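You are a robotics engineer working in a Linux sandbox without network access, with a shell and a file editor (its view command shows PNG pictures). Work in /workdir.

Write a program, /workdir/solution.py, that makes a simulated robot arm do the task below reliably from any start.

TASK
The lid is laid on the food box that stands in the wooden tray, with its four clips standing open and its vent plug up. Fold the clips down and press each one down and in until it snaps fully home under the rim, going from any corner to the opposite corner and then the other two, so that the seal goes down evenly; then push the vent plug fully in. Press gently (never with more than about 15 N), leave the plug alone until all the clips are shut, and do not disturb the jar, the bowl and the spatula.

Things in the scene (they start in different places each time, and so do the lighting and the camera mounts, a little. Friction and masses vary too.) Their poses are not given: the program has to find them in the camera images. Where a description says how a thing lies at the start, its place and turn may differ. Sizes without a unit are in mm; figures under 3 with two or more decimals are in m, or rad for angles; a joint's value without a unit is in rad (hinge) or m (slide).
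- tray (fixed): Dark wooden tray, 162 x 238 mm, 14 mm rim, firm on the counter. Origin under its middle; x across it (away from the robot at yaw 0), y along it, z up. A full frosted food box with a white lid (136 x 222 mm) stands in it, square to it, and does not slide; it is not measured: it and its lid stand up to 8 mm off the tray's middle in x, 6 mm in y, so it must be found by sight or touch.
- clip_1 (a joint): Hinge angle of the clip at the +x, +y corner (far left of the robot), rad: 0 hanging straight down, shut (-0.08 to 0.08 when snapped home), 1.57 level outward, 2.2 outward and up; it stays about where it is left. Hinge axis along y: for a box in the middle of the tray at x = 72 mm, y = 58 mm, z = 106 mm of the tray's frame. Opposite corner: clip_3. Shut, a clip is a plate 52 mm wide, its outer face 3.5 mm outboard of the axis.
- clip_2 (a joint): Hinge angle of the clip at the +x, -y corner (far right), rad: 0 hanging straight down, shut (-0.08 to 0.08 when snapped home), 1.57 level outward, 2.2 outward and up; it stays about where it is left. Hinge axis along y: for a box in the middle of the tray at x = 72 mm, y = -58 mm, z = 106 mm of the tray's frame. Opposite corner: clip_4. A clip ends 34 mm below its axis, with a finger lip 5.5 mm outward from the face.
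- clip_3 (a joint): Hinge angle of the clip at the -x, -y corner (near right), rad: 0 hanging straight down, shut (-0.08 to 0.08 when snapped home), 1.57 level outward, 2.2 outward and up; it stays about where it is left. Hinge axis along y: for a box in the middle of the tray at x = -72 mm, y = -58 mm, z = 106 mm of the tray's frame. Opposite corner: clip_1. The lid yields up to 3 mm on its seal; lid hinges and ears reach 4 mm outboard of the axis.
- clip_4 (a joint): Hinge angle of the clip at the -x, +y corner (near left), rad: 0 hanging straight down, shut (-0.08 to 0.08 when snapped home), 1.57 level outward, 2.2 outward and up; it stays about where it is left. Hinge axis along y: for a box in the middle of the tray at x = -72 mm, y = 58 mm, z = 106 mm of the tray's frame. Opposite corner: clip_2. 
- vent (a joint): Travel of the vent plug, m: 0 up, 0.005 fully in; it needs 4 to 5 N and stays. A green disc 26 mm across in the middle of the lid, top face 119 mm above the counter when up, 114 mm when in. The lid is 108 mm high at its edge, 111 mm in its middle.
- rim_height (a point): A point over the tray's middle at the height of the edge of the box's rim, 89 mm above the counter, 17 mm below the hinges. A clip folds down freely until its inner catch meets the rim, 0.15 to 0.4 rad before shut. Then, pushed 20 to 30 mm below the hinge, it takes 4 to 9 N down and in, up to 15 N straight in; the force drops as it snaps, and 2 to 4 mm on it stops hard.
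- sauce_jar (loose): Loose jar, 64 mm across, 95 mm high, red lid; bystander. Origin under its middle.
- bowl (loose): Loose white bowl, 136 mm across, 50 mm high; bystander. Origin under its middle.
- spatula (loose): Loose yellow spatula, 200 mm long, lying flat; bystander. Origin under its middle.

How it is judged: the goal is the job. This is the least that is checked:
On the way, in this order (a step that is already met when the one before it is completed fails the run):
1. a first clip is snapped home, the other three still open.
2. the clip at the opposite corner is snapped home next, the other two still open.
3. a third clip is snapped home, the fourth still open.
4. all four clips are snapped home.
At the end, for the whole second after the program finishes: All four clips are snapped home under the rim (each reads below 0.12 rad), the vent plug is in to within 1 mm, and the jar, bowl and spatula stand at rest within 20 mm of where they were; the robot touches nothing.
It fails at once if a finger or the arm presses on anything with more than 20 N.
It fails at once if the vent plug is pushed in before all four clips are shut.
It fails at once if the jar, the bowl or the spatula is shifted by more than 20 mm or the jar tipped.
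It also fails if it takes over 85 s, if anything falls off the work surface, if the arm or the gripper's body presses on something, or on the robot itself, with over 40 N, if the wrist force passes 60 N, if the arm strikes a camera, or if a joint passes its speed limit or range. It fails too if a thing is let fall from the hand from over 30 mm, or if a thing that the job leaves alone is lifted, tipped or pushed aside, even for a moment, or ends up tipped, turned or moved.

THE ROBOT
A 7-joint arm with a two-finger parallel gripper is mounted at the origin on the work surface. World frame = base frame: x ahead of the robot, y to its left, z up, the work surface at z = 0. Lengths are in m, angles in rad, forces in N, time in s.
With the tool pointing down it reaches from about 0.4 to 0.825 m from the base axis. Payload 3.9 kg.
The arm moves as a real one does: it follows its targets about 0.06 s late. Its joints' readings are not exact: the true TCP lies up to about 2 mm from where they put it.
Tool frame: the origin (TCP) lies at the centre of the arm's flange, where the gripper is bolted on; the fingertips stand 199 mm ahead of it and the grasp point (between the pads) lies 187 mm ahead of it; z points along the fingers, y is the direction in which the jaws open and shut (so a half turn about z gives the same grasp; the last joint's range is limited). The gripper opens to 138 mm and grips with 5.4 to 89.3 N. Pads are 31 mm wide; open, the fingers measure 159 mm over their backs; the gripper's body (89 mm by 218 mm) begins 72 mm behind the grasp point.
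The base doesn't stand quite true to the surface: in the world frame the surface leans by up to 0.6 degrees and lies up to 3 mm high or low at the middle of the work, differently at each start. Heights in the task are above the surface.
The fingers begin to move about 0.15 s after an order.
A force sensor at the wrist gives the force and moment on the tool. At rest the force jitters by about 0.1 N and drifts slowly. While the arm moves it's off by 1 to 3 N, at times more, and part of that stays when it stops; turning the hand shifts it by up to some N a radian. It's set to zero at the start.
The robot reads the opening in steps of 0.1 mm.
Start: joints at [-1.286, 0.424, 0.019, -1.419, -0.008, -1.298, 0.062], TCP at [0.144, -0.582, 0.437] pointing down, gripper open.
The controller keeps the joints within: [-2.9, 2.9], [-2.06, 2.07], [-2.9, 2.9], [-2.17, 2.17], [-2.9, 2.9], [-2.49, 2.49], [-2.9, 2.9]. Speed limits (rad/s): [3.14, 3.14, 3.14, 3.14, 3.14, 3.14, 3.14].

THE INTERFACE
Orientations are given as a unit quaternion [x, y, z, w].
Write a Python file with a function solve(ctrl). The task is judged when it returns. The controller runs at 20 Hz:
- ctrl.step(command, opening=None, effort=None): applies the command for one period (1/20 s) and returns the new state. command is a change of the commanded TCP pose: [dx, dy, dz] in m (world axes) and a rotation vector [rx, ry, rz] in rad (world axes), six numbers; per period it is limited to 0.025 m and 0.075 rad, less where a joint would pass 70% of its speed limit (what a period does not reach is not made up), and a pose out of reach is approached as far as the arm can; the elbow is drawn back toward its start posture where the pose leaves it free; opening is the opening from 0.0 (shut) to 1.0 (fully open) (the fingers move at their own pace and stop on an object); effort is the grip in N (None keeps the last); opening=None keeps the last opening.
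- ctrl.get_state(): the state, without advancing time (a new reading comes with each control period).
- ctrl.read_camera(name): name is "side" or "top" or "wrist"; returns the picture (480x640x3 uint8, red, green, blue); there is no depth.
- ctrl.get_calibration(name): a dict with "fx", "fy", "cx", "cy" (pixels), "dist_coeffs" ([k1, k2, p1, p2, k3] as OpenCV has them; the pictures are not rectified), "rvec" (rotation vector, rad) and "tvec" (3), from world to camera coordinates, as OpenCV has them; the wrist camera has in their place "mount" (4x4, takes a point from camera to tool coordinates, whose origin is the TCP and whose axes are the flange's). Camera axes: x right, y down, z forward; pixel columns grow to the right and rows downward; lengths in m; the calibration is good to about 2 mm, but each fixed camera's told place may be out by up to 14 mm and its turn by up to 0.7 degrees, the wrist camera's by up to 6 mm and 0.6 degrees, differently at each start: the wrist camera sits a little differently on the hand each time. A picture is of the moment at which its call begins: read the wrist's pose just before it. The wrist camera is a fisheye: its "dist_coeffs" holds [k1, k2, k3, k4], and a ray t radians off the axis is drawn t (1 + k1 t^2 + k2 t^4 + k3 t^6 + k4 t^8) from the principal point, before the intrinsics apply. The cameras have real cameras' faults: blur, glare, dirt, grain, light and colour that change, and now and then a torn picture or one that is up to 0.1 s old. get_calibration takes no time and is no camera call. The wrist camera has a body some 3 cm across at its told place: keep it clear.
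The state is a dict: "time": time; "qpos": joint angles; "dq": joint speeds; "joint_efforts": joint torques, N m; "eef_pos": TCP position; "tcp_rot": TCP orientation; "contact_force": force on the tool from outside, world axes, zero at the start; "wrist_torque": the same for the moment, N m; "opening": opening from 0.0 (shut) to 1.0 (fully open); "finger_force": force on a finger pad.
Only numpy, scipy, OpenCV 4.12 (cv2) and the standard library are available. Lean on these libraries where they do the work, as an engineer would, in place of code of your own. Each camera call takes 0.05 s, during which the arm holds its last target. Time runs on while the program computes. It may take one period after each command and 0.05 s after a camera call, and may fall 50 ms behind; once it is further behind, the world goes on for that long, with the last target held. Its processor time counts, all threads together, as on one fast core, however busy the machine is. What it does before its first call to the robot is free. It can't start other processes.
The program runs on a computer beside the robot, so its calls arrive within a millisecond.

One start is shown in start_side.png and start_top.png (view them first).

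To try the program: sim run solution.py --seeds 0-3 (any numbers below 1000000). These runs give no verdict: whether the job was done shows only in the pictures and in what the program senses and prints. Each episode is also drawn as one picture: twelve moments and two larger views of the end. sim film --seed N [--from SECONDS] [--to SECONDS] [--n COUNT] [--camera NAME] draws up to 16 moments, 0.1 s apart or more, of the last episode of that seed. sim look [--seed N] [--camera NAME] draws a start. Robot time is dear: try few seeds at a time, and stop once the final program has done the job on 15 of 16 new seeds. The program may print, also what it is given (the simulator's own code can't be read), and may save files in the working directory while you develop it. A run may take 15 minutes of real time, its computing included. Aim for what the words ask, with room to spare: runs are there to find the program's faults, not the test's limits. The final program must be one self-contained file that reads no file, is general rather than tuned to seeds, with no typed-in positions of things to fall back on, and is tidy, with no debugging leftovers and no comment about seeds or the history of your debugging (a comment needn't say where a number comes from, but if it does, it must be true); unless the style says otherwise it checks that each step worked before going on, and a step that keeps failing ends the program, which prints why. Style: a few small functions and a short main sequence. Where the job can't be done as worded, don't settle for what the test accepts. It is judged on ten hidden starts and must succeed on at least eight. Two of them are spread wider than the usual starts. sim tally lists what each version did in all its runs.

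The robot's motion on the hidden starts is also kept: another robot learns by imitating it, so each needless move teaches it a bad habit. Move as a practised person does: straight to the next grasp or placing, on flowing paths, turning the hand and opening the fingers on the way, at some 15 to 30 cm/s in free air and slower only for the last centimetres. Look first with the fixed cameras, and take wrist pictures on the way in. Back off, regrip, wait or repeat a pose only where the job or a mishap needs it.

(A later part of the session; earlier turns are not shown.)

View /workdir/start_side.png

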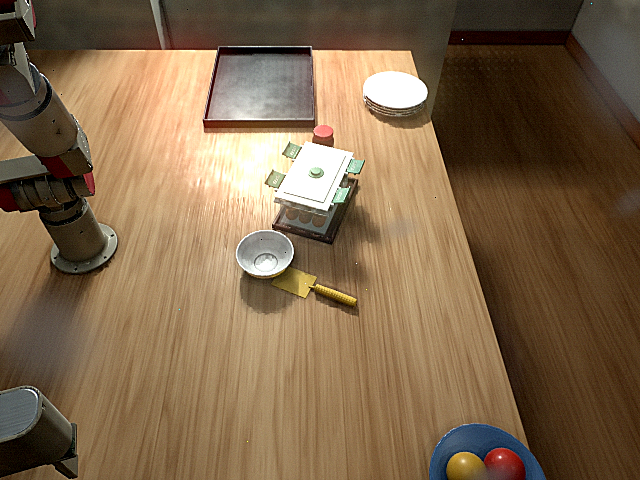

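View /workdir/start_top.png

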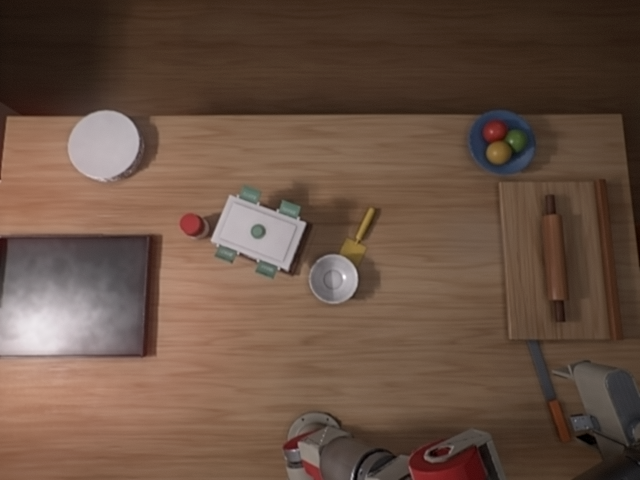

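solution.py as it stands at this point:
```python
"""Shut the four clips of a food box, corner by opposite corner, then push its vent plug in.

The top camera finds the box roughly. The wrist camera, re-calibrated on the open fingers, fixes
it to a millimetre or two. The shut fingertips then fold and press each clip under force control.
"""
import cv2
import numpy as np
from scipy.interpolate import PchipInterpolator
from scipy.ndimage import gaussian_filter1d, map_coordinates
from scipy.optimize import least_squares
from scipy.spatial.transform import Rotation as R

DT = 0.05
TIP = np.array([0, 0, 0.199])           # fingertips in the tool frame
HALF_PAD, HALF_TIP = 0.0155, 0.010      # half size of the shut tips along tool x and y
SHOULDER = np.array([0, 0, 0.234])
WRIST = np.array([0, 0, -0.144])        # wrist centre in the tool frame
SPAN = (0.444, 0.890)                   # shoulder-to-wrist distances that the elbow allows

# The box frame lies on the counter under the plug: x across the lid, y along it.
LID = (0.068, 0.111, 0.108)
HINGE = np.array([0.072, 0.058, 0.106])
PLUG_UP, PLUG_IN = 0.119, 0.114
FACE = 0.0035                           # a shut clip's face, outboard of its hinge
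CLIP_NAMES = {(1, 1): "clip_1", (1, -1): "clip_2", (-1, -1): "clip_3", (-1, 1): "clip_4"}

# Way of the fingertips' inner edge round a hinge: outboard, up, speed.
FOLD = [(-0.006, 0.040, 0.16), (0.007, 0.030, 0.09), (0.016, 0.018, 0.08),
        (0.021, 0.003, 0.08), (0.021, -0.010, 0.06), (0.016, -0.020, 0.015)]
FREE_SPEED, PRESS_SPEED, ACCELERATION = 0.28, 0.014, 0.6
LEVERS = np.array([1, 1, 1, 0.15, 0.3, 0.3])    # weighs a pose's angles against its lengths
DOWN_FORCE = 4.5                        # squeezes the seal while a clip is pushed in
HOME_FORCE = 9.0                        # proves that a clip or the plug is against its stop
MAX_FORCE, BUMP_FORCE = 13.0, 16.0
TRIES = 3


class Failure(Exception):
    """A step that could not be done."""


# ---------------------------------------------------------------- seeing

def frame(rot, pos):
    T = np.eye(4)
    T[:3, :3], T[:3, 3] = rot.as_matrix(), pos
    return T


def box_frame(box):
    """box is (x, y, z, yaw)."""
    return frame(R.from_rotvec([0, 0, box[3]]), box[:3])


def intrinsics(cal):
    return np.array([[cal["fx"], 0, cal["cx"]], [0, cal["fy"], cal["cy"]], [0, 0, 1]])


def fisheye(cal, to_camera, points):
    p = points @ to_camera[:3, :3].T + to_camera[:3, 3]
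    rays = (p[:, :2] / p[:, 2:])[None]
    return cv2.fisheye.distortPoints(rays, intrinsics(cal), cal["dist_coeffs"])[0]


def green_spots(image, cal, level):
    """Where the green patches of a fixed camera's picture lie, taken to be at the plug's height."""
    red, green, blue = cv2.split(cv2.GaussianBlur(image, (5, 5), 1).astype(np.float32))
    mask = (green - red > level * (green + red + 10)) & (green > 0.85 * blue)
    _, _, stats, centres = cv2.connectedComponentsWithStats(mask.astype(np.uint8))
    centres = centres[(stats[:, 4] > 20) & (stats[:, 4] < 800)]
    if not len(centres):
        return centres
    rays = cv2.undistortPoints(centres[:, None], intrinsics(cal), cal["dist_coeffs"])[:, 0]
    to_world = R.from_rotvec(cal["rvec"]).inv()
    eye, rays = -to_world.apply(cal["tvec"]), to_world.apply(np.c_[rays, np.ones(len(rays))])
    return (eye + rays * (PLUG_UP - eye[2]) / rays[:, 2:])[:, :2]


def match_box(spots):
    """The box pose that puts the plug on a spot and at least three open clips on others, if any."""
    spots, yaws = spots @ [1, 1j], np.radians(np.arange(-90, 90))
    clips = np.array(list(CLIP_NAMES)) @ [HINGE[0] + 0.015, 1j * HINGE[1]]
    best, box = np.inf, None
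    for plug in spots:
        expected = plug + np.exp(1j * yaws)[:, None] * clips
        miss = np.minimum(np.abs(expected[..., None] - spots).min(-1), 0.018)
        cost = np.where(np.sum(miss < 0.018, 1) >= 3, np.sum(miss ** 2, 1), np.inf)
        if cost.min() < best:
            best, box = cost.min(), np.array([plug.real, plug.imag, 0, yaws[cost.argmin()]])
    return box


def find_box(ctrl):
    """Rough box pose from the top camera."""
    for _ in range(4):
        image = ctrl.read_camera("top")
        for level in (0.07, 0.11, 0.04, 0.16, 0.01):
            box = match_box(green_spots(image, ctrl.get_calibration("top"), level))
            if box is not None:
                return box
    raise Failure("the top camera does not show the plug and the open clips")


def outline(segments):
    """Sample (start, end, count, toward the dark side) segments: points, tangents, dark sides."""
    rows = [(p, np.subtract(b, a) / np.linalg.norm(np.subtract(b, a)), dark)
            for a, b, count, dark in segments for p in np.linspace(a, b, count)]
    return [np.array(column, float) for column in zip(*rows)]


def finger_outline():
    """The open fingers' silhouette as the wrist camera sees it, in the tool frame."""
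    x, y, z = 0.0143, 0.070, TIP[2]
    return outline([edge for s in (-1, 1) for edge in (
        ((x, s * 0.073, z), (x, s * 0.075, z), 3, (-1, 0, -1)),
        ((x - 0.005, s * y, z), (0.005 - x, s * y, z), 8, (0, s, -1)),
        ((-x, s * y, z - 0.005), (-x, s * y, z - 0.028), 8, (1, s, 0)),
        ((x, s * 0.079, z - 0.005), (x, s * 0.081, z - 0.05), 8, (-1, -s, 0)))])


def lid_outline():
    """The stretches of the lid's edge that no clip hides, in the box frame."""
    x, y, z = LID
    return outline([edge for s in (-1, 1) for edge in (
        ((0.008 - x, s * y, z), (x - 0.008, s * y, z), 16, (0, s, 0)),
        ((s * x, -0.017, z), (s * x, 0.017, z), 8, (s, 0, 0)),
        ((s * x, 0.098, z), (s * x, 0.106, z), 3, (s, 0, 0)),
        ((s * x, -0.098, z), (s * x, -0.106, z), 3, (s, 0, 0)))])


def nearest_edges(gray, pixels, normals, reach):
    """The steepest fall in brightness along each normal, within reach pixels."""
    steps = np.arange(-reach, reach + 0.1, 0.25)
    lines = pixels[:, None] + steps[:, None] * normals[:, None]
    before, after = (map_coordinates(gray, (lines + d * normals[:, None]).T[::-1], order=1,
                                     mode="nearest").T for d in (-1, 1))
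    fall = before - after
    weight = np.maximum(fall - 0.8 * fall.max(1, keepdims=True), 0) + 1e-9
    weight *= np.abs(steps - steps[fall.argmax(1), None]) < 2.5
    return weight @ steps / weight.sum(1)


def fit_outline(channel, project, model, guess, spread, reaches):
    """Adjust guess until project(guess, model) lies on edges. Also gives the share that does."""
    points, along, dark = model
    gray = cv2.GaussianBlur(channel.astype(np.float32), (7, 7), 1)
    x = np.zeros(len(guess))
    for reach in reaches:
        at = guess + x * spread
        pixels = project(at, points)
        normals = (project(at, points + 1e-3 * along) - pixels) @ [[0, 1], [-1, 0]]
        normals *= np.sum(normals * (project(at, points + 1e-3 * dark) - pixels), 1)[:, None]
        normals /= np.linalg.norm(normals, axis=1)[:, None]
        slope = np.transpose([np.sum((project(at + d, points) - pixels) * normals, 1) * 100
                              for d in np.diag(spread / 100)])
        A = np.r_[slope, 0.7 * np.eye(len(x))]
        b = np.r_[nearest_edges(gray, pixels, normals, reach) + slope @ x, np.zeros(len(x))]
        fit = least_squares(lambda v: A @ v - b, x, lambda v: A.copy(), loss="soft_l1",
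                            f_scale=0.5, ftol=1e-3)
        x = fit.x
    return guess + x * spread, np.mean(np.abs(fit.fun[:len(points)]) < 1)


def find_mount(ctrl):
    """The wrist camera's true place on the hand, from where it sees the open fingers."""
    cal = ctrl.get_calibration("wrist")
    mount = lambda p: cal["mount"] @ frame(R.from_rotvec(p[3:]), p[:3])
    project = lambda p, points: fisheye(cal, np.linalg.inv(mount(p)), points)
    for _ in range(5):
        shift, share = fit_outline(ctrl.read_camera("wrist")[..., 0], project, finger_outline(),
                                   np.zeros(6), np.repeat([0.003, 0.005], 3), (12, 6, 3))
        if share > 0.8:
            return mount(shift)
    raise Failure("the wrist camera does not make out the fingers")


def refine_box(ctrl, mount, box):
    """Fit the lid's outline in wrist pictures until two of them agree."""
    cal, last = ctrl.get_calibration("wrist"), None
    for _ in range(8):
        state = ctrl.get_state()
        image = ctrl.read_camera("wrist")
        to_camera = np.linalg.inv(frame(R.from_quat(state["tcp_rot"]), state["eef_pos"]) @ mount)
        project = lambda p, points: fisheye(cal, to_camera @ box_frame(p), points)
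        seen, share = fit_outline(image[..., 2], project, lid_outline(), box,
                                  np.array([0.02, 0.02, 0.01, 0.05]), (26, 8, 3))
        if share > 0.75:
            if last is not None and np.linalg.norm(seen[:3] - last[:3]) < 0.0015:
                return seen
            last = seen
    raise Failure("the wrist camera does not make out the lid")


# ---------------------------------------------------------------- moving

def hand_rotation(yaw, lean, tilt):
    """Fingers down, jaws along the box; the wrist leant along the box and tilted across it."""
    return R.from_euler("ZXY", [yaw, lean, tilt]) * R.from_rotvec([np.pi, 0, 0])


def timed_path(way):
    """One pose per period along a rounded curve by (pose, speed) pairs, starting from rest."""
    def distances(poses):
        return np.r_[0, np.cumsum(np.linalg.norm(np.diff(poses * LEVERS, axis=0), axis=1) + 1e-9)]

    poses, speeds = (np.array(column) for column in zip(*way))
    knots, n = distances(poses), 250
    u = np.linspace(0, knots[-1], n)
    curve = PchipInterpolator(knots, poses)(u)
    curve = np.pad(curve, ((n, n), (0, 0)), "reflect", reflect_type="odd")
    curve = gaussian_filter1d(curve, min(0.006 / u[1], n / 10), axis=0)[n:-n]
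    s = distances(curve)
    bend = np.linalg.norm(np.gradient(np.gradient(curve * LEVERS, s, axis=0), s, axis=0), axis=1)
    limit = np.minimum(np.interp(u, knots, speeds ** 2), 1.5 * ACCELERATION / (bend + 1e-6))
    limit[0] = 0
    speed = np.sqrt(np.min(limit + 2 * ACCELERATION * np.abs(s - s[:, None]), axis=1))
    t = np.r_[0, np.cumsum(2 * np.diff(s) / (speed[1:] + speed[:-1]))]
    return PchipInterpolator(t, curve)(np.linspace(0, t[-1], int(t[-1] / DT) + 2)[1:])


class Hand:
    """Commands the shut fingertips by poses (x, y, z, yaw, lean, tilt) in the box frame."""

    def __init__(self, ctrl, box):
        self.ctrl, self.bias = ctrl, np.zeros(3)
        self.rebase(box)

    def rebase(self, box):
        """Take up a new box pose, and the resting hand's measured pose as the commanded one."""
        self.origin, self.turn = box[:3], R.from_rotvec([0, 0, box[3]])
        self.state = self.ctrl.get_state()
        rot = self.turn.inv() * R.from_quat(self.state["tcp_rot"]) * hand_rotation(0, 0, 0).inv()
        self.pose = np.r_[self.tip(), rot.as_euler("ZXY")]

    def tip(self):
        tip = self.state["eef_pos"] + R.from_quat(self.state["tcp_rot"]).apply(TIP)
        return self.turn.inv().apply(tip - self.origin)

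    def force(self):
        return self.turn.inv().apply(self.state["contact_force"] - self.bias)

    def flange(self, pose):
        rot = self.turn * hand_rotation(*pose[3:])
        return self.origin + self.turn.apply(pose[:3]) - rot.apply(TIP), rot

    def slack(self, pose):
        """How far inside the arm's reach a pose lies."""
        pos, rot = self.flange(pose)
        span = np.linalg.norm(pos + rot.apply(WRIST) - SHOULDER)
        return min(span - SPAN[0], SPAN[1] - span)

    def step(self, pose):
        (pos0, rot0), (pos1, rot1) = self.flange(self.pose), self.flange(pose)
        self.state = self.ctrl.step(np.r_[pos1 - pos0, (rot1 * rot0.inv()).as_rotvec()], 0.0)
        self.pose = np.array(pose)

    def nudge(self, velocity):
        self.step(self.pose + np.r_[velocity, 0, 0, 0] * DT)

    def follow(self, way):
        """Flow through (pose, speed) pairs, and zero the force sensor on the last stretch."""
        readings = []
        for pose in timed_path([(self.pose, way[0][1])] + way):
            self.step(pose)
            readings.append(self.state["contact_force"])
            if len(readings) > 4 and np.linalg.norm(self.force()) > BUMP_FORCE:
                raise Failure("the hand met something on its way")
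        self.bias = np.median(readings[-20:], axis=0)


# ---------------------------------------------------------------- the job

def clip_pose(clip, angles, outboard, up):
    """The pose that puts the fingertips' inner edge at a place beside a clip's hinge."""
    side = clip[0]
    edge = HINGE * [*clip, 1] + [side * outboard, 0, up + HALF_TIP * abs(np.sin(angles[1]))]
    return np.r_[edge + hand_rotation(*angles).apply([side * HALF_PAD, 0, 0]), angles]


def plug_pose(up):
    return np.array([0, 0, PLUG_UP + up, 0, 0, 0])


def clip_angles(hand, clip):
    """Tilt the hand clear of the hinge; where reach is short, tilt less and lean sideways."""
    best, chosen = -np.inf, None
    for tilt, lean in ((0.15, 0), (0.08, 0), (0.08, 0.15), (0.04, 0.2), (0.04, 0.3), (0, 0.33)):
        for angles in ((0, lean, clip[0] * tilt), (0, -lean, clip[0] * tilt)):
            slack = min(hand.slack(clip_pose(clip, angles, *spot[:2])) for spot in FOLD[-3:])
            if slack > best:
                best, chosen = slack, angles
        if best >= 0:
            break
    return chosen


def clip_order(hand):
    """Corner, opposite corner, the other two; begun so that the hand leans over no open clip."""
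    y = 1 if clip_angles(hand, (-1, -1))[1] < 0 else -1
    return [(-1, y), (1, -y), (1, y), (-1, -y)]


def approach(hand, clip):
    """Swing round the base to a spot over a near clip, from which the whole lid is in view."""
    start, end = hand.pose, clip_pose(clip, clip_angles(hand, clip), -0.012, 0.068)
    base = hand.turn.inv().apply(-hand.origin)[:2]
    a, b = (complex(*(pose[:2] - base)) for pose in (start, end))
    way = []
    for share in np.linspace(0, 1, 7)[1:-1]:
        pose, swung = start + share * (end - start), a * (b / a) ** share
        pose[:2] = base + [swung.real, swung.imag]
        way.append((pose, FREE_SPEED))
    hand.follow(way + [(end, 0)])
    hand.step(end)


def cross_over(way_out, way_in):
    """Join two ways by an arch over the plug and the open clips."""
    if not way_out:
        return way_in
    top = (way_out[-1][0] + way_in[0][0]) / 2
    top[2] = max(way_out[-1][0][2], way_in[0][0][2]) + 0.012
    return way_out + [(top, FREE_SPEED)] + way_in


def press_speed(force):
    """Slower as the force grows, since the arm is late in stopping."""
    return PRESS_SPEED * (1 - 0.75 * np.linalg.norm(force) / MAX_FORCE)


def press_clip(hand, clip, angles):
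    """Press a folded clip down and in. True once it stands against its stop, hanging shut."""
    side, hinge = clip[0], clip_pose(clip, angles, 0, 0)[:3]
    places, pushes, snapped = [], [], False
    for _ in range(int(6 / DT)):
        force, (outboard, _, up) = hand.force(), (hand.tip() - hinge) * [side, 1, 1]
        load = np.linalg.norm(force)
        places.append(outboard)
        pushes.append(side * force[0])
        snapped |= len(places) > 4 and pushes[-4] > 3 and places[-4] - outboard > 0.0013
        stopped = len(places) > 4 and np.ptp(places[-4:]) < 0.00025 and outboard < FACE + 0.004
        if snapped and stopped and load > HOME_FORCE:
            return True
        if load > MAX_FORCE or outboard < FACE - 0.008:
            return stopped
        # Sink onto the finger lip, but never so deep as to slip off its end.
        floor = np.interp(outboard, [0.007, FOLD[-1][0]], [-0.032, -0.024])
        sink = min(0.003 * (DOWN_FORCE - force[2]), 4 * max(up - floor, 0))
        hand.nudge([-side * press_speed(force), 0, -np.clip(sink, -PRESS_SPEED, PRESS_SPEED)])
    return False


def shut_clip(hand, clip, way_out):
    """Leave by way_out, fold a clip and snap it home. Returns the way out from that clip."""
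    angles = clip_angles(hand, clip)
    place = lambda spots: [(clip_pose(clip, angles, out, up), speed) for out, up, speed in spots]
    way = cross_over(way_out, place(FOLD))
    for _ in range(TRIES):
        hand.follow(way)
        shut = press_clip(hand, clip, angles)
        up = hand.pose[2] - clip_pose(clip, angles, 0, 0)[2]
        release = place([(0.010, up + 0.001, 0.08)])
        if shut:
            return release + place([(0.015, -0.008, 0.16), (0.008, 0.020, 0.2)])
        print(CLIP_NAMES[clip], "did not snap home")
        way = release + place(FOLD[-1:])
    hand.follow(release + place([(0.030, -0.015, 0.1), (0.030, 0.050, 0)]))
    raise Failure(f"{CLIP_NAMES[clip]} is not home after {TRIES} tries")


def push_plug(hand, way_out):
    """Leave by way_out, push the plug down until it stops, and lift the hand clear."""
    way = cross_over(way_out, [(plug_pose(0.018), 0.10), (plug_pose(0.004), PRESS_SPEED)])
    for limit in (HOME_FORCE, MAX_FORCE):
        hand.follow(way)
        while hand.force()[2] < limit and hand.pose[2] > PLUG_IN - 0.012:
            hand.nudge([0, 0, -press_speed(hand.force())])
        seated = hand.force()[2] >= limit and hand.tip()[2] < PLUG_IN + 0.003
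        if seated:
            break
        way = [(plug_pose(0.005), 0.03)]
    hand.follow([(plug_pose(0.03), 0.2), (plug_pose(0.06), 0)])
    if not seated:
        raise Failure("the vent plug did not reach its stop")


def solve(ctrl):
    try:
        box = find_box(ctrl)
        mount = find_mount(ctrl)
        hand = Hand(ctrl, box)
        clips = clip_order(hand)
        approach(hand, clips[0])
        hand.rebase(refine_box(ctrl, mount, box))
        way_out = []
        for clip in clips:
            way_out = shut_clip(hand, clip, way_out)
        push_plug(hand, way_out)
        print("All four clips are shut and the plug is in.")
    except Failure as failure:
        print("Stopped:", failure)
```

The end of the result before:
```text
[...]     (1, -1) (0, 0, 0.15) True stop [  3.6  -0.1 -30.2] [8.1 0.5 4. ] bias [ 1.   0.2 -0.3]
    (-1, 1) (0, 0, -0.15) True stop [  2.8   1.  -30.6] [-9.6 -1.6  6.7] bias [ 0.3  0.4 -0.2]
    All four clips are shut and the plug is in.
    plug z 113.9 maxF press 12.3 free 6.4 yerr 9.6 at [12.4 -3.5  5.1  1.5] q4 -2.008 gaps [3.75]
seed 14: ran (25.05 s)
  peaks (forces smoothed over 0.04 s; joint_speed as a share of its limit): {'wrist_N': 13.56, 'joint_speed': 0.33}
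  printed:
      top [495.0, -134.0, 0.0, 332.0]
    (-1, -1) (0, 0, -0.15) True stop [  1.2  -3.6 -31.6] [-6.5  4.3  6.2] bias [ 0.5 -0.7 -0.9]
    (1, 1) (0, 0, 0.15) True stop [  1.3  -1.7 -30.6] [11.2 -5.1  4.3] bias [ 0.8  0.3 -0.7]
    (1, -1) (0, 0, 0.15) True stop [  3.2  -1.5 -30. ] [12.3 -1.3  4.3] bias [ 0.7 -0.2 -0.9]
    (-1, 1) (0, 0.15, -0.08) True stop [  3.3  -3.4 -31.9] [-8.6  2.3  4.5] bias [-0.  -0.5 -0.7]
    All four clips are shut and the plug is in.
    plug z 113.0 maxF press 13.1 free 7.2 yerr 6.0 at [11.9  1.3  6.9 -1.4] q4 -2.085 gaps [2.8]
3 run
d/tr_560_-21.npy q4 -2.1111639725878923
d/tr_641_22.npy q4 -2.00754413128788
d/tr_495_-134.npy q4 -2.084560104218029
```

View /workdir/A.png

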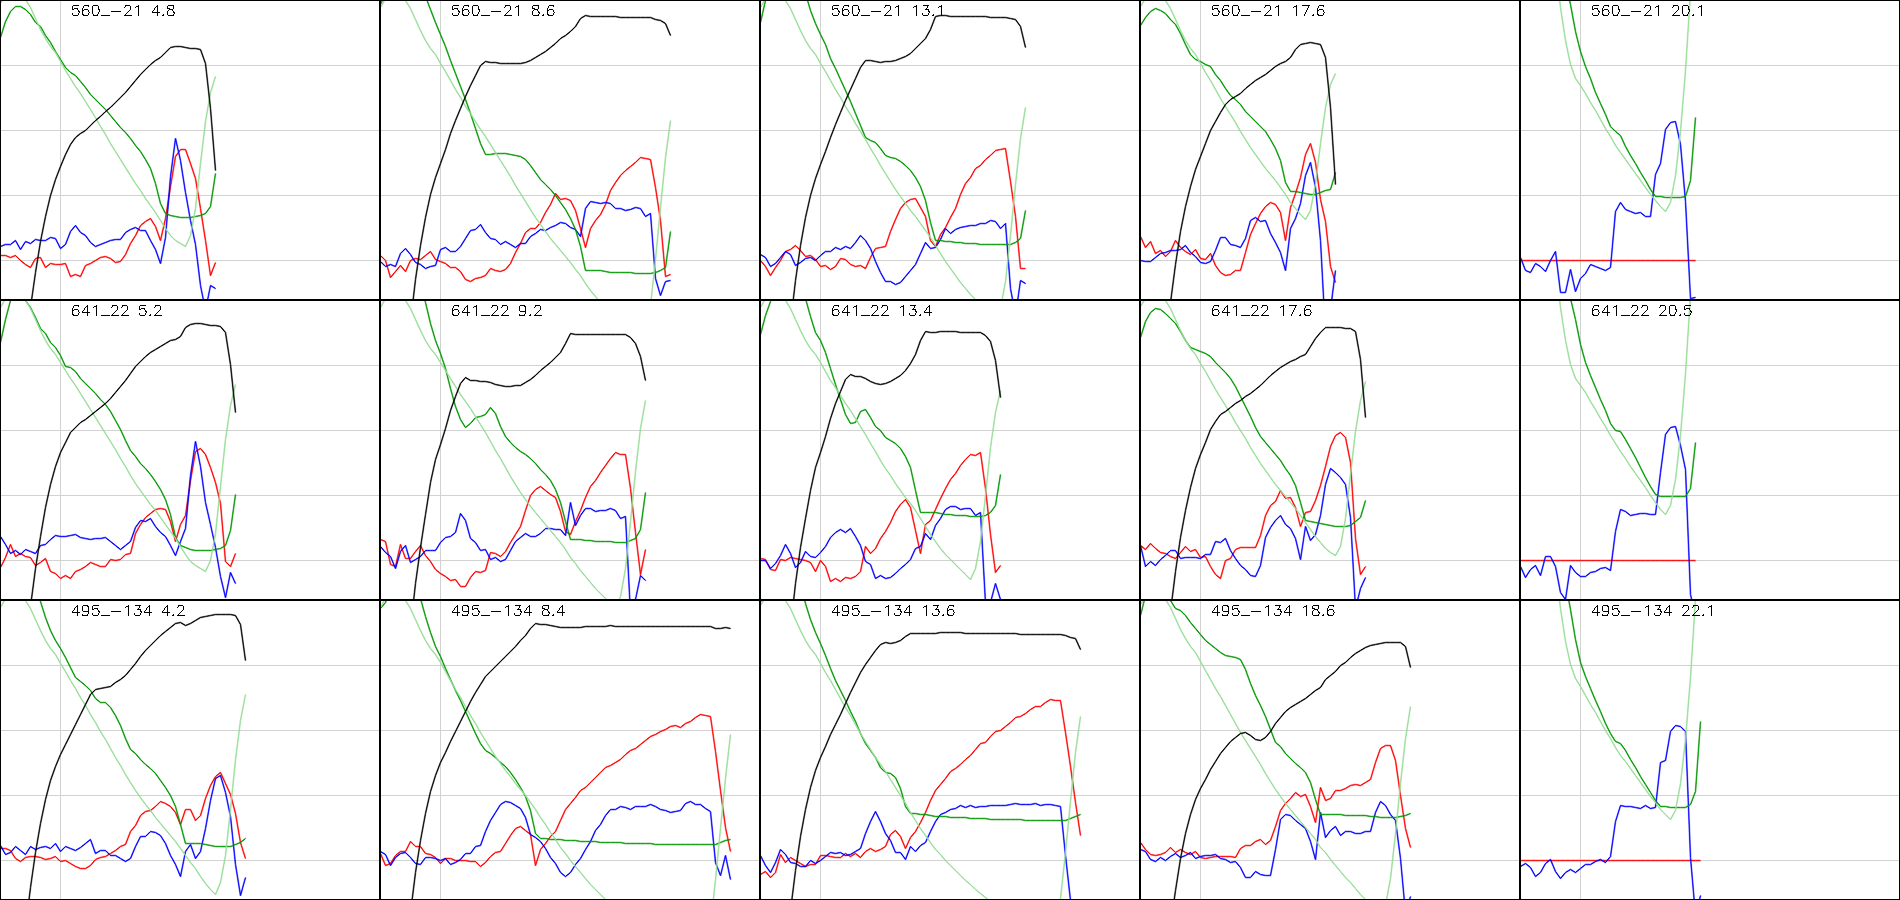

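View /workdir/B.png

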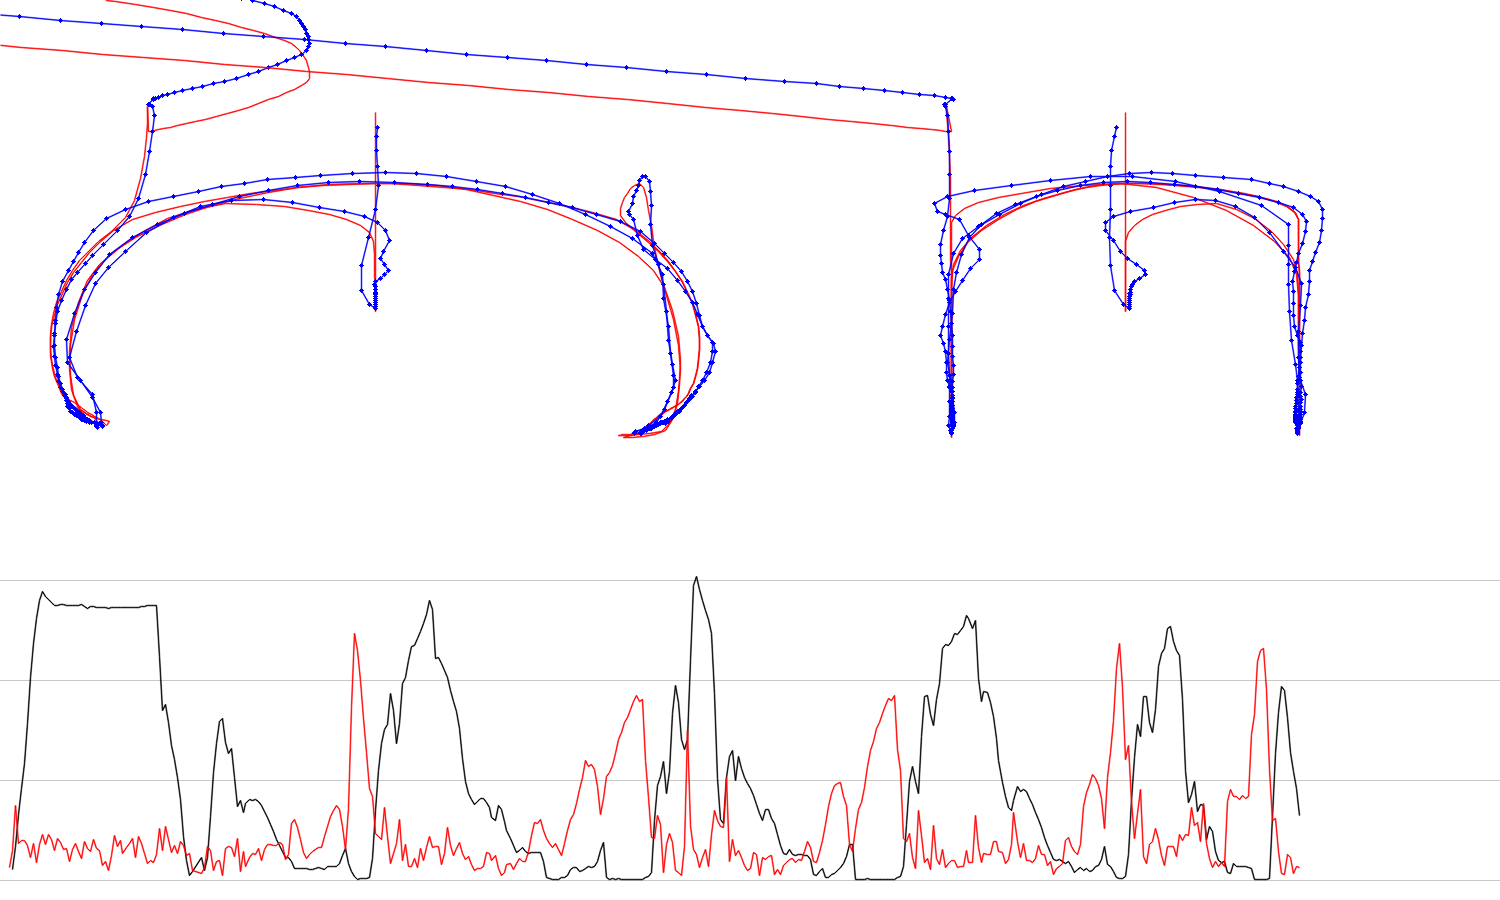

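```bash
cd /workdir; python3 - <<'E'
s=open('solution.py').read()
s=s.replace("if snapped and stopped and load > HOME_FORCE:","if stopped and load > HOME_FORCE and (snapped or force[2] > 3):")
s=s.replace('''        hand.nudge([-side * press_speed(force), 0, -np.clip(sink, -PRESS_SPEED, PRESS_SPEED)])''','''        fastest = np.interp(outboard, [0.004, 0.008], [0.005, PRESS_SPEED])
        hand.nudge([-side * press_speed(force), 0, -np.clip(sink, -fastest, fastest)])''')
open('solution.py','w').write(s)
E
cat > t3.py <<'E'
from solution import *
import pickle,glob,time
np.set_printoptions(precision=1,suppress=True,linewidth=190)
rng=np.random.default_rng(0)
class C:
    def __init__(s,e,f=lambda i:i): s.e=e;s.f=f
    def get_calibration(s,n): return s.e['cal'][n]
    def get_state(s): return s.l['s']
    def read_camera(s,n): return s.f(s.e['top'] if n=='top' else s.l['wrist'])
def run(c,err=0):
    try:
        b=find_box(c); c.l=c.e['log'][0]; m=find_mount(c); c.l=c.e['log'][-1]
        return refine_box(c,m,b if np.isscalar(err) else err)
    except Failure as f: return str(f)
for f in sorted(glob.glob('d/e2*')):
    e=pickle.load(open(f,'rb')); ref=run(C(e)); out=[]
    for r in(.02,.028,.036,.045):
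        ok=0
        for a in np.arange(12)*.52:
            b=run(C(e),np.r_[ref[:2]+r*np.array([np.cos(a),np.sin(a)]),0,ref[3]+rng.uniform(-.07,.07)])
            if not isinstance(b,str):
                if np.abs(b-ref)[:3].max()<.001: ok+=1
                else: print('WRONG',(b-ref)*1e3)
        out.append(ok)
    res=[]
    for k in range(14):
        g=rng.uniform(.5,1.5)*rng.uniform(.85,1.15,3);n=rng.uniform(0,6)
        b=run(C(e,lambda i:np.clip(i*g+rng.normal(0,n,i.shape),0,255).astype(np.uint8)))
        res.append((b[:22],g.round(2)) if isinstance(b,str) else round(float(np.abs(b-ref)[:3].max()*1e3),1))
    print(f,out,res)
E
python3 t3.py
```

```text
WRONG [ -4.3  -0.4  -0.  -25.2]
WRONG [ 18.    0.7  -0.9 -10. ]
d/e2_503_19.pkl [12, 12, 10, 0] [0.5, ('the wrist camera does ', array([0.8, 0.9, 0.9])), ('the top camera does no', array([1. , 0.8, 1. ])), 0.0, ('the wrist camera does ', array([0.5, 0.6, 0.5])), ('the top camera does no', array([0.6, 0.8, 0.7])), ('the wrist camera does ', array([0.7, 0.9, 0.8])), 0.0, 0.1, 0.1, 0.3, ('the wrist camera does ', array([1.1, 1.3, 1.4])), 0.2, 0.3]
d/e2_518_-102.pkl [12, 12, 10, 2] [0.4, 0.0, 0.1, 0.1, 0.0, 0.0, 0.0, 0.0, ('the wrist camera does ', array([1.2, 1.6, 1.4])), 0.0, 0.2, 0.0, 0.1, 0.1]
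WRONG [-0.4 -1.1  1.5 -6.9]
WRONG [  6.4  -0.7  -1.2 -10.5]
d/e2_540_-35.pkl [12, 12, 8, 0] [0.2, 2.2, 0.0, 0.4, 0.1, 0.0, 1.6, 0.1, 0.1, 0.0, 0.4, 2.7, 0.0, 0.1]
WRONG [ 10.6  13.4 -28.   -7.9]
WRONG [ 10.6  13.4 -28.   -8. ]
WRONG [ 2.3 -1.8 -0.8 25. ]
WRONG [ 10.6  13.4 -28.   -8.1]
WRONG [ 10.6  13.4 -28.   -7.9]
WRONG [ 4.9 -4.1 -1.5 13.2]
d/e2_556_40.pkl [12, 12, 9, 2] [('the wrist camera does ', array([0.9, 1.1, 1.1])), 0.1, 0.2, 0.0, 0.1, 0.3, 0.0, 0.1, 0.2, 0.2, 0.2, 0.1, 0.1, 0.2]
WRONG [ 2.   0.4 -0.3 22.1]
d/e2_590_75.pkl [12, 12, 7, 1] [0.4, 0.1, 0.0, 0.0, 0.1, 0.0, 0.2, 0.1, 0.0, ('the wrist camera does ', array([1.4, 1.6, 1.6])), 0.0, 0.0, 0.1, 0.1]
WRONG [  1.   18.  -28.1  -3.9]
WRONG [  3.1  -0.3  -0.9 -26.8]
WRONG [  1.   18.  -28.1  -3.9]
WRONG [-16.6   2.7  -0.  -26.7]
d/e2_604_80.pkl [12, 12, 10, 1] [0.0, 0.0, 0.0, 0.1, 0.0, 0.1, 0.1, 0.1, 0.1, 0.1, 0.0, 0.2, 0.0, 0.0]
d/e2_607_-61.pkl [12, 12, 7, 2] [0.1, 0.0, 0.1, 0.0, 0.1, 0.0, ('the wrist camera does ', array([1.1, 1.4, 1.3])), 0.1, 0.2, 0.1, 0.2, 0.4, 0.0, 0.0]
d/e2_614_-1.pkl [12, 12, 7, 0] [0.0, 0.1, ('the wrist camera does ', array([0.8, 0.9, 0.9])), 0.1, ('the wrist camera does ', array([0.9, 1.1, 1.1])), 0.2, 0.5, 0.1, 0.0, 0.0, 0.3, 0.1, 0.0, ('the wrist camera does ', array([0.5, 0.5, 0.6]))]
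```

```bash
cd /workdir; python3 - <<'E'
s=open('solution.py').read()
a=s.index("def refine_box");b=s.index("# ---------------------------------------------------------------- moving")
s=s[:a]+'''def refine_box(ctrl, mount, box):
    """Fit the lid's outline in wrist pictures, each from the last fit, until two agree."""
    cal, last = ctrl.get_calibration("wrist"), None
    for _ in range(10):
        state = ctrl.get_state()
        image = ctrl.read_camera("wrist")
        to_camera = np.linalg.inv(frame(R.from_quat(state["tcp_rot"]), state["eef_pos"]) @ mount)
        project = lambda p, points: fisheye(cal, to_camera @ box_frame(p), points)
        seen, share = fit_outline(image[..., 2], project, lid_outline(), box,
                                  np.array([0.02, 0.02, 0.005, 0.05]), (32, 10, 3))
        if share > 0.75 and abs(seen[2]) < 0.01:
            if last is not None and np.linalg.norm(seen[:3] - last[:3]) < 0.0015:
                return (seen + last) / 2
            last = seen
        if share > 0.4:
            box = seen * [1, 1, 0, 1]
    raise Failure("the wrist camera does not make out the lid")


'''+s[b:]
s=s.replace("(7, 7), 1)","(9, 9), 1.3)").replace("]) < 1)","]) < 1.2)")
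s=s.replace("for _ in range(5):\n        shift","for _ in range(8):\n        shift").replace("if share > 0.8:","if share > 0.7:")
s=s.replace("(0.07, 0.11, 0.04, 0.16, 0.01)","(0.07, 0.11, 0.04, 0.16, 0.01, 0.22, -0.03)")
open('solution.py','w').write(s)
E
sed -i 's/b\[:22\]/b[4:9]+b[-7:]/; s/g.round(2))/g.round(2).tolist(),round(n,1))/' t3.py; python3 t3.py
```

```text
d/e2_503_19.pkl [12, 12, 12, 12] [0.4, 0.1, ('wristthe lid', [0.9, 1.01, 1.13], 0.0), 0.1, 0.1, 0.1, 0.1, 0.0, 0.1, ('wristthe lid', [1.04, 1.16, 1.23], 3.2), 0.0, 0.1, 0.1, 0.0]
d/e2_518_-102.pkl [12, 12, 12, 10] [0.0, 0.1, 0.3, 0.1, ('wristthe lid', [0.74, 0.87, 0.93], 3.4), 0.0, 0.1, 0.1, 0.0, 0.1, ('wristthe lid', [1.1, 1.29, 1.28], 0.8), 0.1, 0.0, 0.1]
d/e2_540_-35.pkl [12, 12, 12, 10] [0.4, 0.1, 0.1, 0.2, 0.0, 0.1, 0.1, 0.1, 0.1, ('top cn clips', [1.51, 1.15, 1.52], 0.0), 0.0, 0.0, ('wristthe lid', [0.59, 0.7, 0.7], 3.5), 0.0]
d/e2_556_40.pkl [12, 12, 12, 12] [0.1, 0.0, 0.0, ('wristthe lid', [1.16, 1.47, 1.12], 4.5), 0.1, 0.0, ('wristthe lid', [1.09, 1.35, 1.09], 4.1), 0.0, 0.0, ('wristthe lid', [1.28, 1.44, 1.17], 4.8), 0.1, 0.0, ('wristthe lid', [1.04, 1.21, 1.01], 5.3), 0.1]
d/e2_590_75.pkl [12, 12, 12, 8] [0.0, 0.1, 0.1, 0.1, 0.1, 0.0, 0.1, 0.0, 0.0, 0.0, 0.1, 0.0, 0.1, 0.1]
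d/e2_604_80.pkl [12, 12, 12, 12] [0.0, 0.0, 0.0, 0.1, 0.0, 0.3, 0.1, 0.1, 0.0, 0.0, ('wristthe lid', [0.49, 0.61, 0.61], 2.9), 0.0, 0.0, 0.1]
d/e2_607_-61.pkl [12, 12, 12, 8] [0.1, 0.1, 0.3, 0.0, 0.0, 0.0, 0.1, 0.0, 0.0, 0.0, 0.1, ('wristthe lid', [0.54, 0.63, 0.52], 0.3), 0.0, 0.0]
d/e2_614_-1.pkl [12, 12, 12, 9] [0.1, 0.0, 0.0, 0.1, 0.0, 0.0, 0.0, 0.1, 0.1, 0.0, 0.0, 0.1, 0.0, ('wristthe lid', [0.62, 0.74, 0.6], 2.7)]
```

```bash
cd /workdir; python3 - <<'E'
s=open('solution.py').read()
s=s.replace('''    red, green, blue = cv2.split(cv2.GaussianBlur(image, (5, 5), 1).astype(np.float32))
''','''    image = cv2.GaussianBlur(image, (5, 5), 1).astype(np.float32)
    sample = image[::4, ::4].reshape(-1, 3)
    white = np.median(sample[sample[:, 2] >= np.percentile(sample[:, 2], 97)], axis=0) + 1
    red, green, blue = cv2.split(image * (white.mean() / white))
''')
s=s.replace("(0.07, 0.11, 0.04, 0.16, 0.01, 0.22, -0.03)","(0.08, 0.05, 0.12, 0.03, 0.17)")
s=s.replace('''any."""
''','''any."""
    if len(spots) > 15:
        return None
''')
open('solution.py','w').write(s)
E
sed -i 's/for r in(.02,.028,.036,.045)/for r in()/; s/range(14)/range(30)/' t3.py; python3 t3.py
cat solution.py > dev2.py; cat >> dev2.py <<'E'

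import pickle,time
_fit=fit_outline
def fit_outline(*a):
    r=_fit(*a);print('  fit',np.round(r[0]*1e3,1).tolist(),round(r[1],2),end='');return r
def solve(ctrl):
    b=find_box(ctrl);print(np.round(b*1e3).tolist(),ctrl.get_state()['time'],end='');find_mount(ctrl)
    h=Hand(ctrl,b);print([(c,clip_angles(h,c)[1:]) for c in clip_order(h) if c[0]<0 or clip_angles(h,c)[2]<.1],ctrl.get_state()['time'])
    pickle.dump(dict(b=b,top=ctrl.read_camera('top'),cal=ctrl.get_calibration('top')),open('d/k%d.pkl'%(time.time()*1e4),'wb'))
E
sim run dev2.py --seeds 100-131 | grep -v -e peaks -e printed | paste - - | cut -c1-220
```

```text
d/e2_503_19.pkl [] [0.0, 0.1, 0.0, 0.0, 0.2, 0.3, 0.1, 0.0, 0.0, 0.1, 0.0, 0.0, 0.1, 0.2, 0.0, 0.0, 0.0, 0.0, 0.2, 0.0, 0.1, 0.0, 0.0, 0.1, 0.2, 0.2, 0.0, 0.0, 0.1, 0.3]
d/e2_518_-102.pkl [] [0.2, 0.0, 0.1, 0.1, 0.1, 0.0, 0.0, 0.5, 0.3, 0.0, 0.0, 0.1, 0.0, 0.0, 0.1, 0.0, 0.1, 0.1, 0.1, 0.0, 0.0, 0.0, 0.2, 0.1, 0.1, 0.3, 0.1, 0.1, 0.1, 0.0]
d/e2_540_-35.pkl [] [0.1, 0.0, 0.0, 0.0, 0.2, 0.1, 0.0, 0.3, 0.1, 0.0, 0.0, 0.1, 0.0, 0.7, 0.6, 0.1, 0.0, 0.5, 0.0, 2.9, 0.1, 1.6, 0.0, 2.2, 2.7, 3.0, 0.1, 0.1, 0.1, 0.1]
d/e2_556_40.pkl [] [0.1, 0.1, 0.1, 0.0, ('top cn clips', [0.57, 0.59, 0.72], 4.8), 0.0, ('top cn clips', [0.92, 0.95, 0.83], 4.8), 0.0, ('top cn clips', [0.61, 0.53, 0.65], 5.3), 0.3, ('top cn clips', [0.57, 0.5, 0.48], 3.9), 0.0, 0.1, ('top cn clips', [0.83, 0.73, 0.89], 5.8), 0.0, 0.0, 0.1, ('top cn clips', [0.71, 0.77, 0.76], 3.9), 0.1, 0.1, 0.1, 0.0, ('top cn clips', [1.1, 1.09, 1.33], 5.7), 0.1, 0.1, 0.0, 0.1, ('top cn clips', [0.76, 0.86, 0.81], 4.2), 0.2, ('top cn clips', [1.16, 1.31, 1.23], 5.0)]
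d/e2_590_75.pkl [] [0.0, 0.1, 0.1, 0.0, 0.0, 0.1, 0.0, 0.1, 0.1, 0.0, 0.0, 0.0, 0.0, 0.0, 0.0, 0.0, 0.0, 0.0, 0.0, 0.0, 0.0, 0.0, 0.1, 0.1, 0.1, 0.1, 0.0, 0.0, 0.0, 0.1]
d/e2_604_80.pkl [] [0.1, 0.0, 0.0, 0.1, 0.0, 0.6, 0.2, 0.0, 0.1, 0.0, 0.0, 0.0, 0.0, 0.1, 0.0, 0.0, 0.0, 0.0, 0.1, 0.1, 0.0, 0.0, 0.0, 0.0, 0.0, 0.0, 0.1, 0.0, 0.0, 0.0]
d/e2_607_-61.pkl [] [0.1, 0.0, 0.0, 0.1, 0.0, 0.0, 0.1, 0.0, 0.1, 0.2, 0.0, 0.0, 0.2, 0.1, 0.2, 0.0, 0.1, 0.3, 0.1, 0.0, 0.0, 0.1, 0.1, 0.0, 0.1, 0.0, 0.0, 0.0, 0.0, 0.0]
d/e2_614_-1.pkl [] [0.1, 0.0, 0.1, 0.0, 0.1, 0.0, 0.1, 0.2, 0.1, 0.1, 0.1, 0.1, 0.1, 0.1, 0.1, 0.1, 0.2, 0.0, 0.0, 0.0, 0.1, 0.1, 0.0, 0.0, 0.1, 0.1, 0.0, 0.2, 0.0, 0.0]
seed 100: ran (1.45 s)	    [553.0, -89.0, 0.0, -279.0] 0.05  fit [0.3, -5.2, -0.1, -0.4, -1.6, -4.4] 1.0[((-1, -1), (0, -0.08)), ((-1, 1), (0, -0.15))] 0.1
seed 101: ran (1.45 s)	    [557.0, 39.0, 0.0, 87.0] 0.05  fit [-0.6, -4.1, 1.2, 1.2, -1.1, 5.6] 1.0[((-1, -1), (0, -0.15)), ((-1, 1), (0, -0.15))] 0.1
seed 102: ran (1.61 s, 0.16 s of it while the program computed)	    [574.0, 23.0, 0.0, -70.0] 0.2083  fit [0.2, 2.4, -4.7, -0.3, -0.9, -0.1] 1.0[((-1, -1), (0, -0.15)), ((-1, 1), (0, -0.15))] 0.2583
seed 103: stopped at 0.45 s: the program stopped with an error, or used up its computing time (0.45 s, 0.25 s of it while the program computed)	    Traceback (most recent call last):
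      File "/workdir/dev2.py", line 416, in solve	        b=find_box(ctrl);print(np.round(b*1e3).tolist(),ctrl.get_state()['time'],end='');find_mount(ctrl)
      File "/workdir/dev2.py", line 106, in find_box	        raise Failure("the top camera does not show the plug and the open clips")
    program.Failure: the top camera does not show the plug and the open clips	seed 104: ran (1.45 s)
    [600.0, -30.0, 0.0, 140.0] 0.05  fit [1.2, -4.4, 0.9, -0.0, -1.0, -0.6] 1.0[((-1, -1), (0, -0.15)), ((-1, 1), (0, -0.15))] 0.1	seed 105: ran (1.45 s)
    [626.0, -26.0, 0.0, 332.0] 0.05  fit [-5.0, -0.7, 1.7, -1.1, -1.7, 8.9] 1.0[((-1, -1), (0, -0.15)), ((-1, 1), (0, -0.15))] 0.1	seed 106: ran (1.45 s)
    [528.0, -4.0, 0.0, -52.0] 0.05  fit [-0.7, -1.3, 2.4, 0.2, 0.2, 0.7] 1.0[((-1, -1), (0.15, -0.08)), ((-1, 1), (0, -0.08))] 0.1	seed 107: ran (1.45 s)
    [538.0, 13.0, 0.0, -157.0] 0.05  fit [-1.5, -1.2, -1.8, -3.0, 0.6, 8.2] 1.0[((-1, -1), (0, -0.08)), ((-1, 1), (0, -0.15))] 0.1	seed 108: ran (1.45 s)
    [613.0, -16.0, 0.0, 35.0] 0.05  fit [0.5, -4.4, -4.0, -0.2, -1.1, -3.3] 1.0[((-1, -1), (0, -0.15)), ((-1, 1), (0, -0.15))] 0.1	seed 109: ran (1.45 s)
    [577.0, -24.0, 0.0, -87.0] 0.05  fit [-5.6, -0.2, 1.5, -2.1, -3.3, -6.2] 1.0[((-1, -1), (0, -0.15)), ((-1, 1), (0, -0.15))] 0.1	seed 110: ran (1.45 s)
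    [492.0, -106.0, 0.0, 70.0] 0.05  fit [-0.3, -5.4, 2.2, -1.2, -0.3, 0.9] 1.0[((-1, -1), (0, -0.08)), ((-1, 1), (0.3, -0.04))] 0.1	seed 111: ran (1.45 s)
    [523.0, -24.0, 0.0, -157.0] 0.05  fit [-1.2, -3.3, 0.5, -1.1, -0.6, 7.5] 1.0[((-1, -1), (0.2, -0.04)), ((-1, 1), (0, -0.08))] 0.1	seed 112: ran (1.45 s)
    [543.0, 99.0, 0.0, -70.0] 0.05  fit [-3.4, -0.8, 1.7, 0.3, -1.1, 6.2] 1.0[((-1, -1), (0, -0.08)), ((-1, 1), (0, -0.15))] 0.1	seed 113: ran (1.45 s)
    [602.0, -95.0, 0.0, -227.0] 0.05  fit [-1.1, 3.7, 1.9, -0.3, -2.2, -4.1] 1.0[((-1, -1), (0, -0.15)), ((-1, 1), (0, -0.15))] 0.1	seed 114: ran (1.45 s)
    [607.0, -91.0, 0.0, -244.0] 0.05  fit [-0.3, -2.5, -3.3, -1.3, 0.3, 3.5] 1.0[((-1, -1), (0, -0.15)), ((-1, 1), (0, -0.15))] 0.1	seed 115: ran (1.45 s)
    [575.0, -60.0, 0.0, 175.0] 0.05  fit [0.2, 2.4, -5.0, -2.9, 0.2, 0.5] 1.0[((-1, -1), (0, -0.15)), ((-1, 1), (0, -0.15))] 0.1	seed 116: ran (1.45 s)
    [537.0, 28.0, 0.0, 559.0] 0.05  fit [2.6, 3.5, 0.4, -2.4, 0.3, -6.5] 1.0[((-1, -1), (0, -0.15)), ((-1, 1), (0.15, -0.08))] 0.1	seed 117: ran (1.45 s)
    [523.0, -99.0, 0.0, -35.0] 0.05  fit [-0.5, 2.2, -4.4, -0.6, -1.8, -1.7] 1.0[((-1, -1), (0, -0.08)), ((-1, 1), (0.15, -0.08))] 0.1	seed 118: ran (1.45 s)
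    [594.0, 40.0, 0.0, 175.0] 0.05  fit [1.5, 0.2, -2.0, 2.3, -0.1, -5.8] 1.0[((-1, -1), (0, -0.15)), ((-1, 1), (0, -0.15))] 0.1	seed 119: ran (1.45 s)
    [612.0, -29.0, 0.0, 332.0] 0.05  fit [-1.4, -7.3, 0.8, 2.4, -2.8, -5.6] 1.0[((-1, -1), (0, -0.15)), ((-1, 1), (0, -0.15))] 0.1	seed 120: ran (1.45 s)
    [556.0, -66.0, 0.0, 35.0] 0.05  fit [2.7, -0.9, -0.2, -3.7, 0.9, -1.1] 1.0[((-1, -1), (0, -0.15)), ((-1, 1), (0, -0.08))] 0.1	seed 121: ran (1.45 s)
    [495.0, -64.0, 0.0, 122.0] 0.05  fit [-3.9, 1.4, 3.2, -1.2, -0.6, 3.6] 1.0[((-1, -1), (0.15, -0.08)), ((-1, 1), (0.33, 0))] 0.1	seed 122: ran (1.45 s)
    [613.0, 46.0, 0.0, -87.0] 0.05  fit [-1.0, -2.2, -3.9, -1.0, -1.0, -2.8] 1.0[((-1, -1), (0, -0.15)), ((-1, 1), (0, -0.15))] 0.1	seed 123: stopped at 0.20 s: the program stopped with an error, or used up its computing
    Traceback (most recent call last):	      File "/workdir/dev2.py", line 416, in solve
seed 124: ran (1.45 s)	    [629.0, 174.0, 0.0, 35.0] 0.05  fit [-0.5, -4.2, -2.9, -1.0, -0.4, 6.6] 1.0[((-1, -1), (0, -0.15)), ((-1, 1), (0, -0.15))] 0.1
seed 125: ran (1.45 s)	    [547.0, -48.0, 0.0, -122.0] 0.05  fit [-2.2, -1.0, 0.9, 0.7, -1.0, -0.8] 1.0[((-1, -1), (0, -0.08)), ((-1, 1), (0, -0.08))] 0.1
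seed 126: ran (1.45 s)	    [616.0, 14.0, 0.0, 367.0] 0.05  fit [1.5, -2.3, -0.6, -0.7, -0.9, 0.5] 1.0[((-1, -1), (0, -0.15)), ((-1, 1), (0, -0.15))] 0.1
seed 127: ran (1.45 s)	    [568.0, -29.0, 0.0, 35.0] 0.05  fit [1.5, -2.4, -2.8, -1.0, 2.1, 3.7] 1.0[((-1, -1), (0, -0.15)), ((-1, 1), (0, -0.15))] 0.1
seed 128: ran (1.45 s)	    [508.0, 137.0, 0.0, 157.0] 0.05  fit [-3.3, 2.5, 1.6, -1.8, -1.6, -4.8] 1.0[((-1, -1), (0.2, -0.04)), ((-1, 1), (0, -0.08))] 0.1
seed 129: ran (1.45 s)	    [489.0, -111.0, 0.0, -70.0] 0.05  fit [2.1, -3.0, -2.4, 1.4, 0.8, -0.9] 1.0[((-1, -1), (0.15, -0.08)), ((-1, 1), (0.33, 0))] 0.1
seed 130: ran (1.45 s)	    [628.0, 61.0, 0.0, 262.0] 0.05  fit [-5.3, -3.8, -1.4, -0.5, -1.5, 6.4] 1.0[((-1, -1), (0, -0.15)), ((-1, 1), (0, -0.15))] 0.1
seed 131: ran (1.45 s)	    [531.0, 93.0, 0.0, -157.0] 0.05  fit [1.9, 1.2, -0.5, -2.5, 0.5, 5.2] 1.0[((-1, 1), (0, -0.15)), ((-1, -1), (-0.15, -0.08))] 0.1
32 run
```

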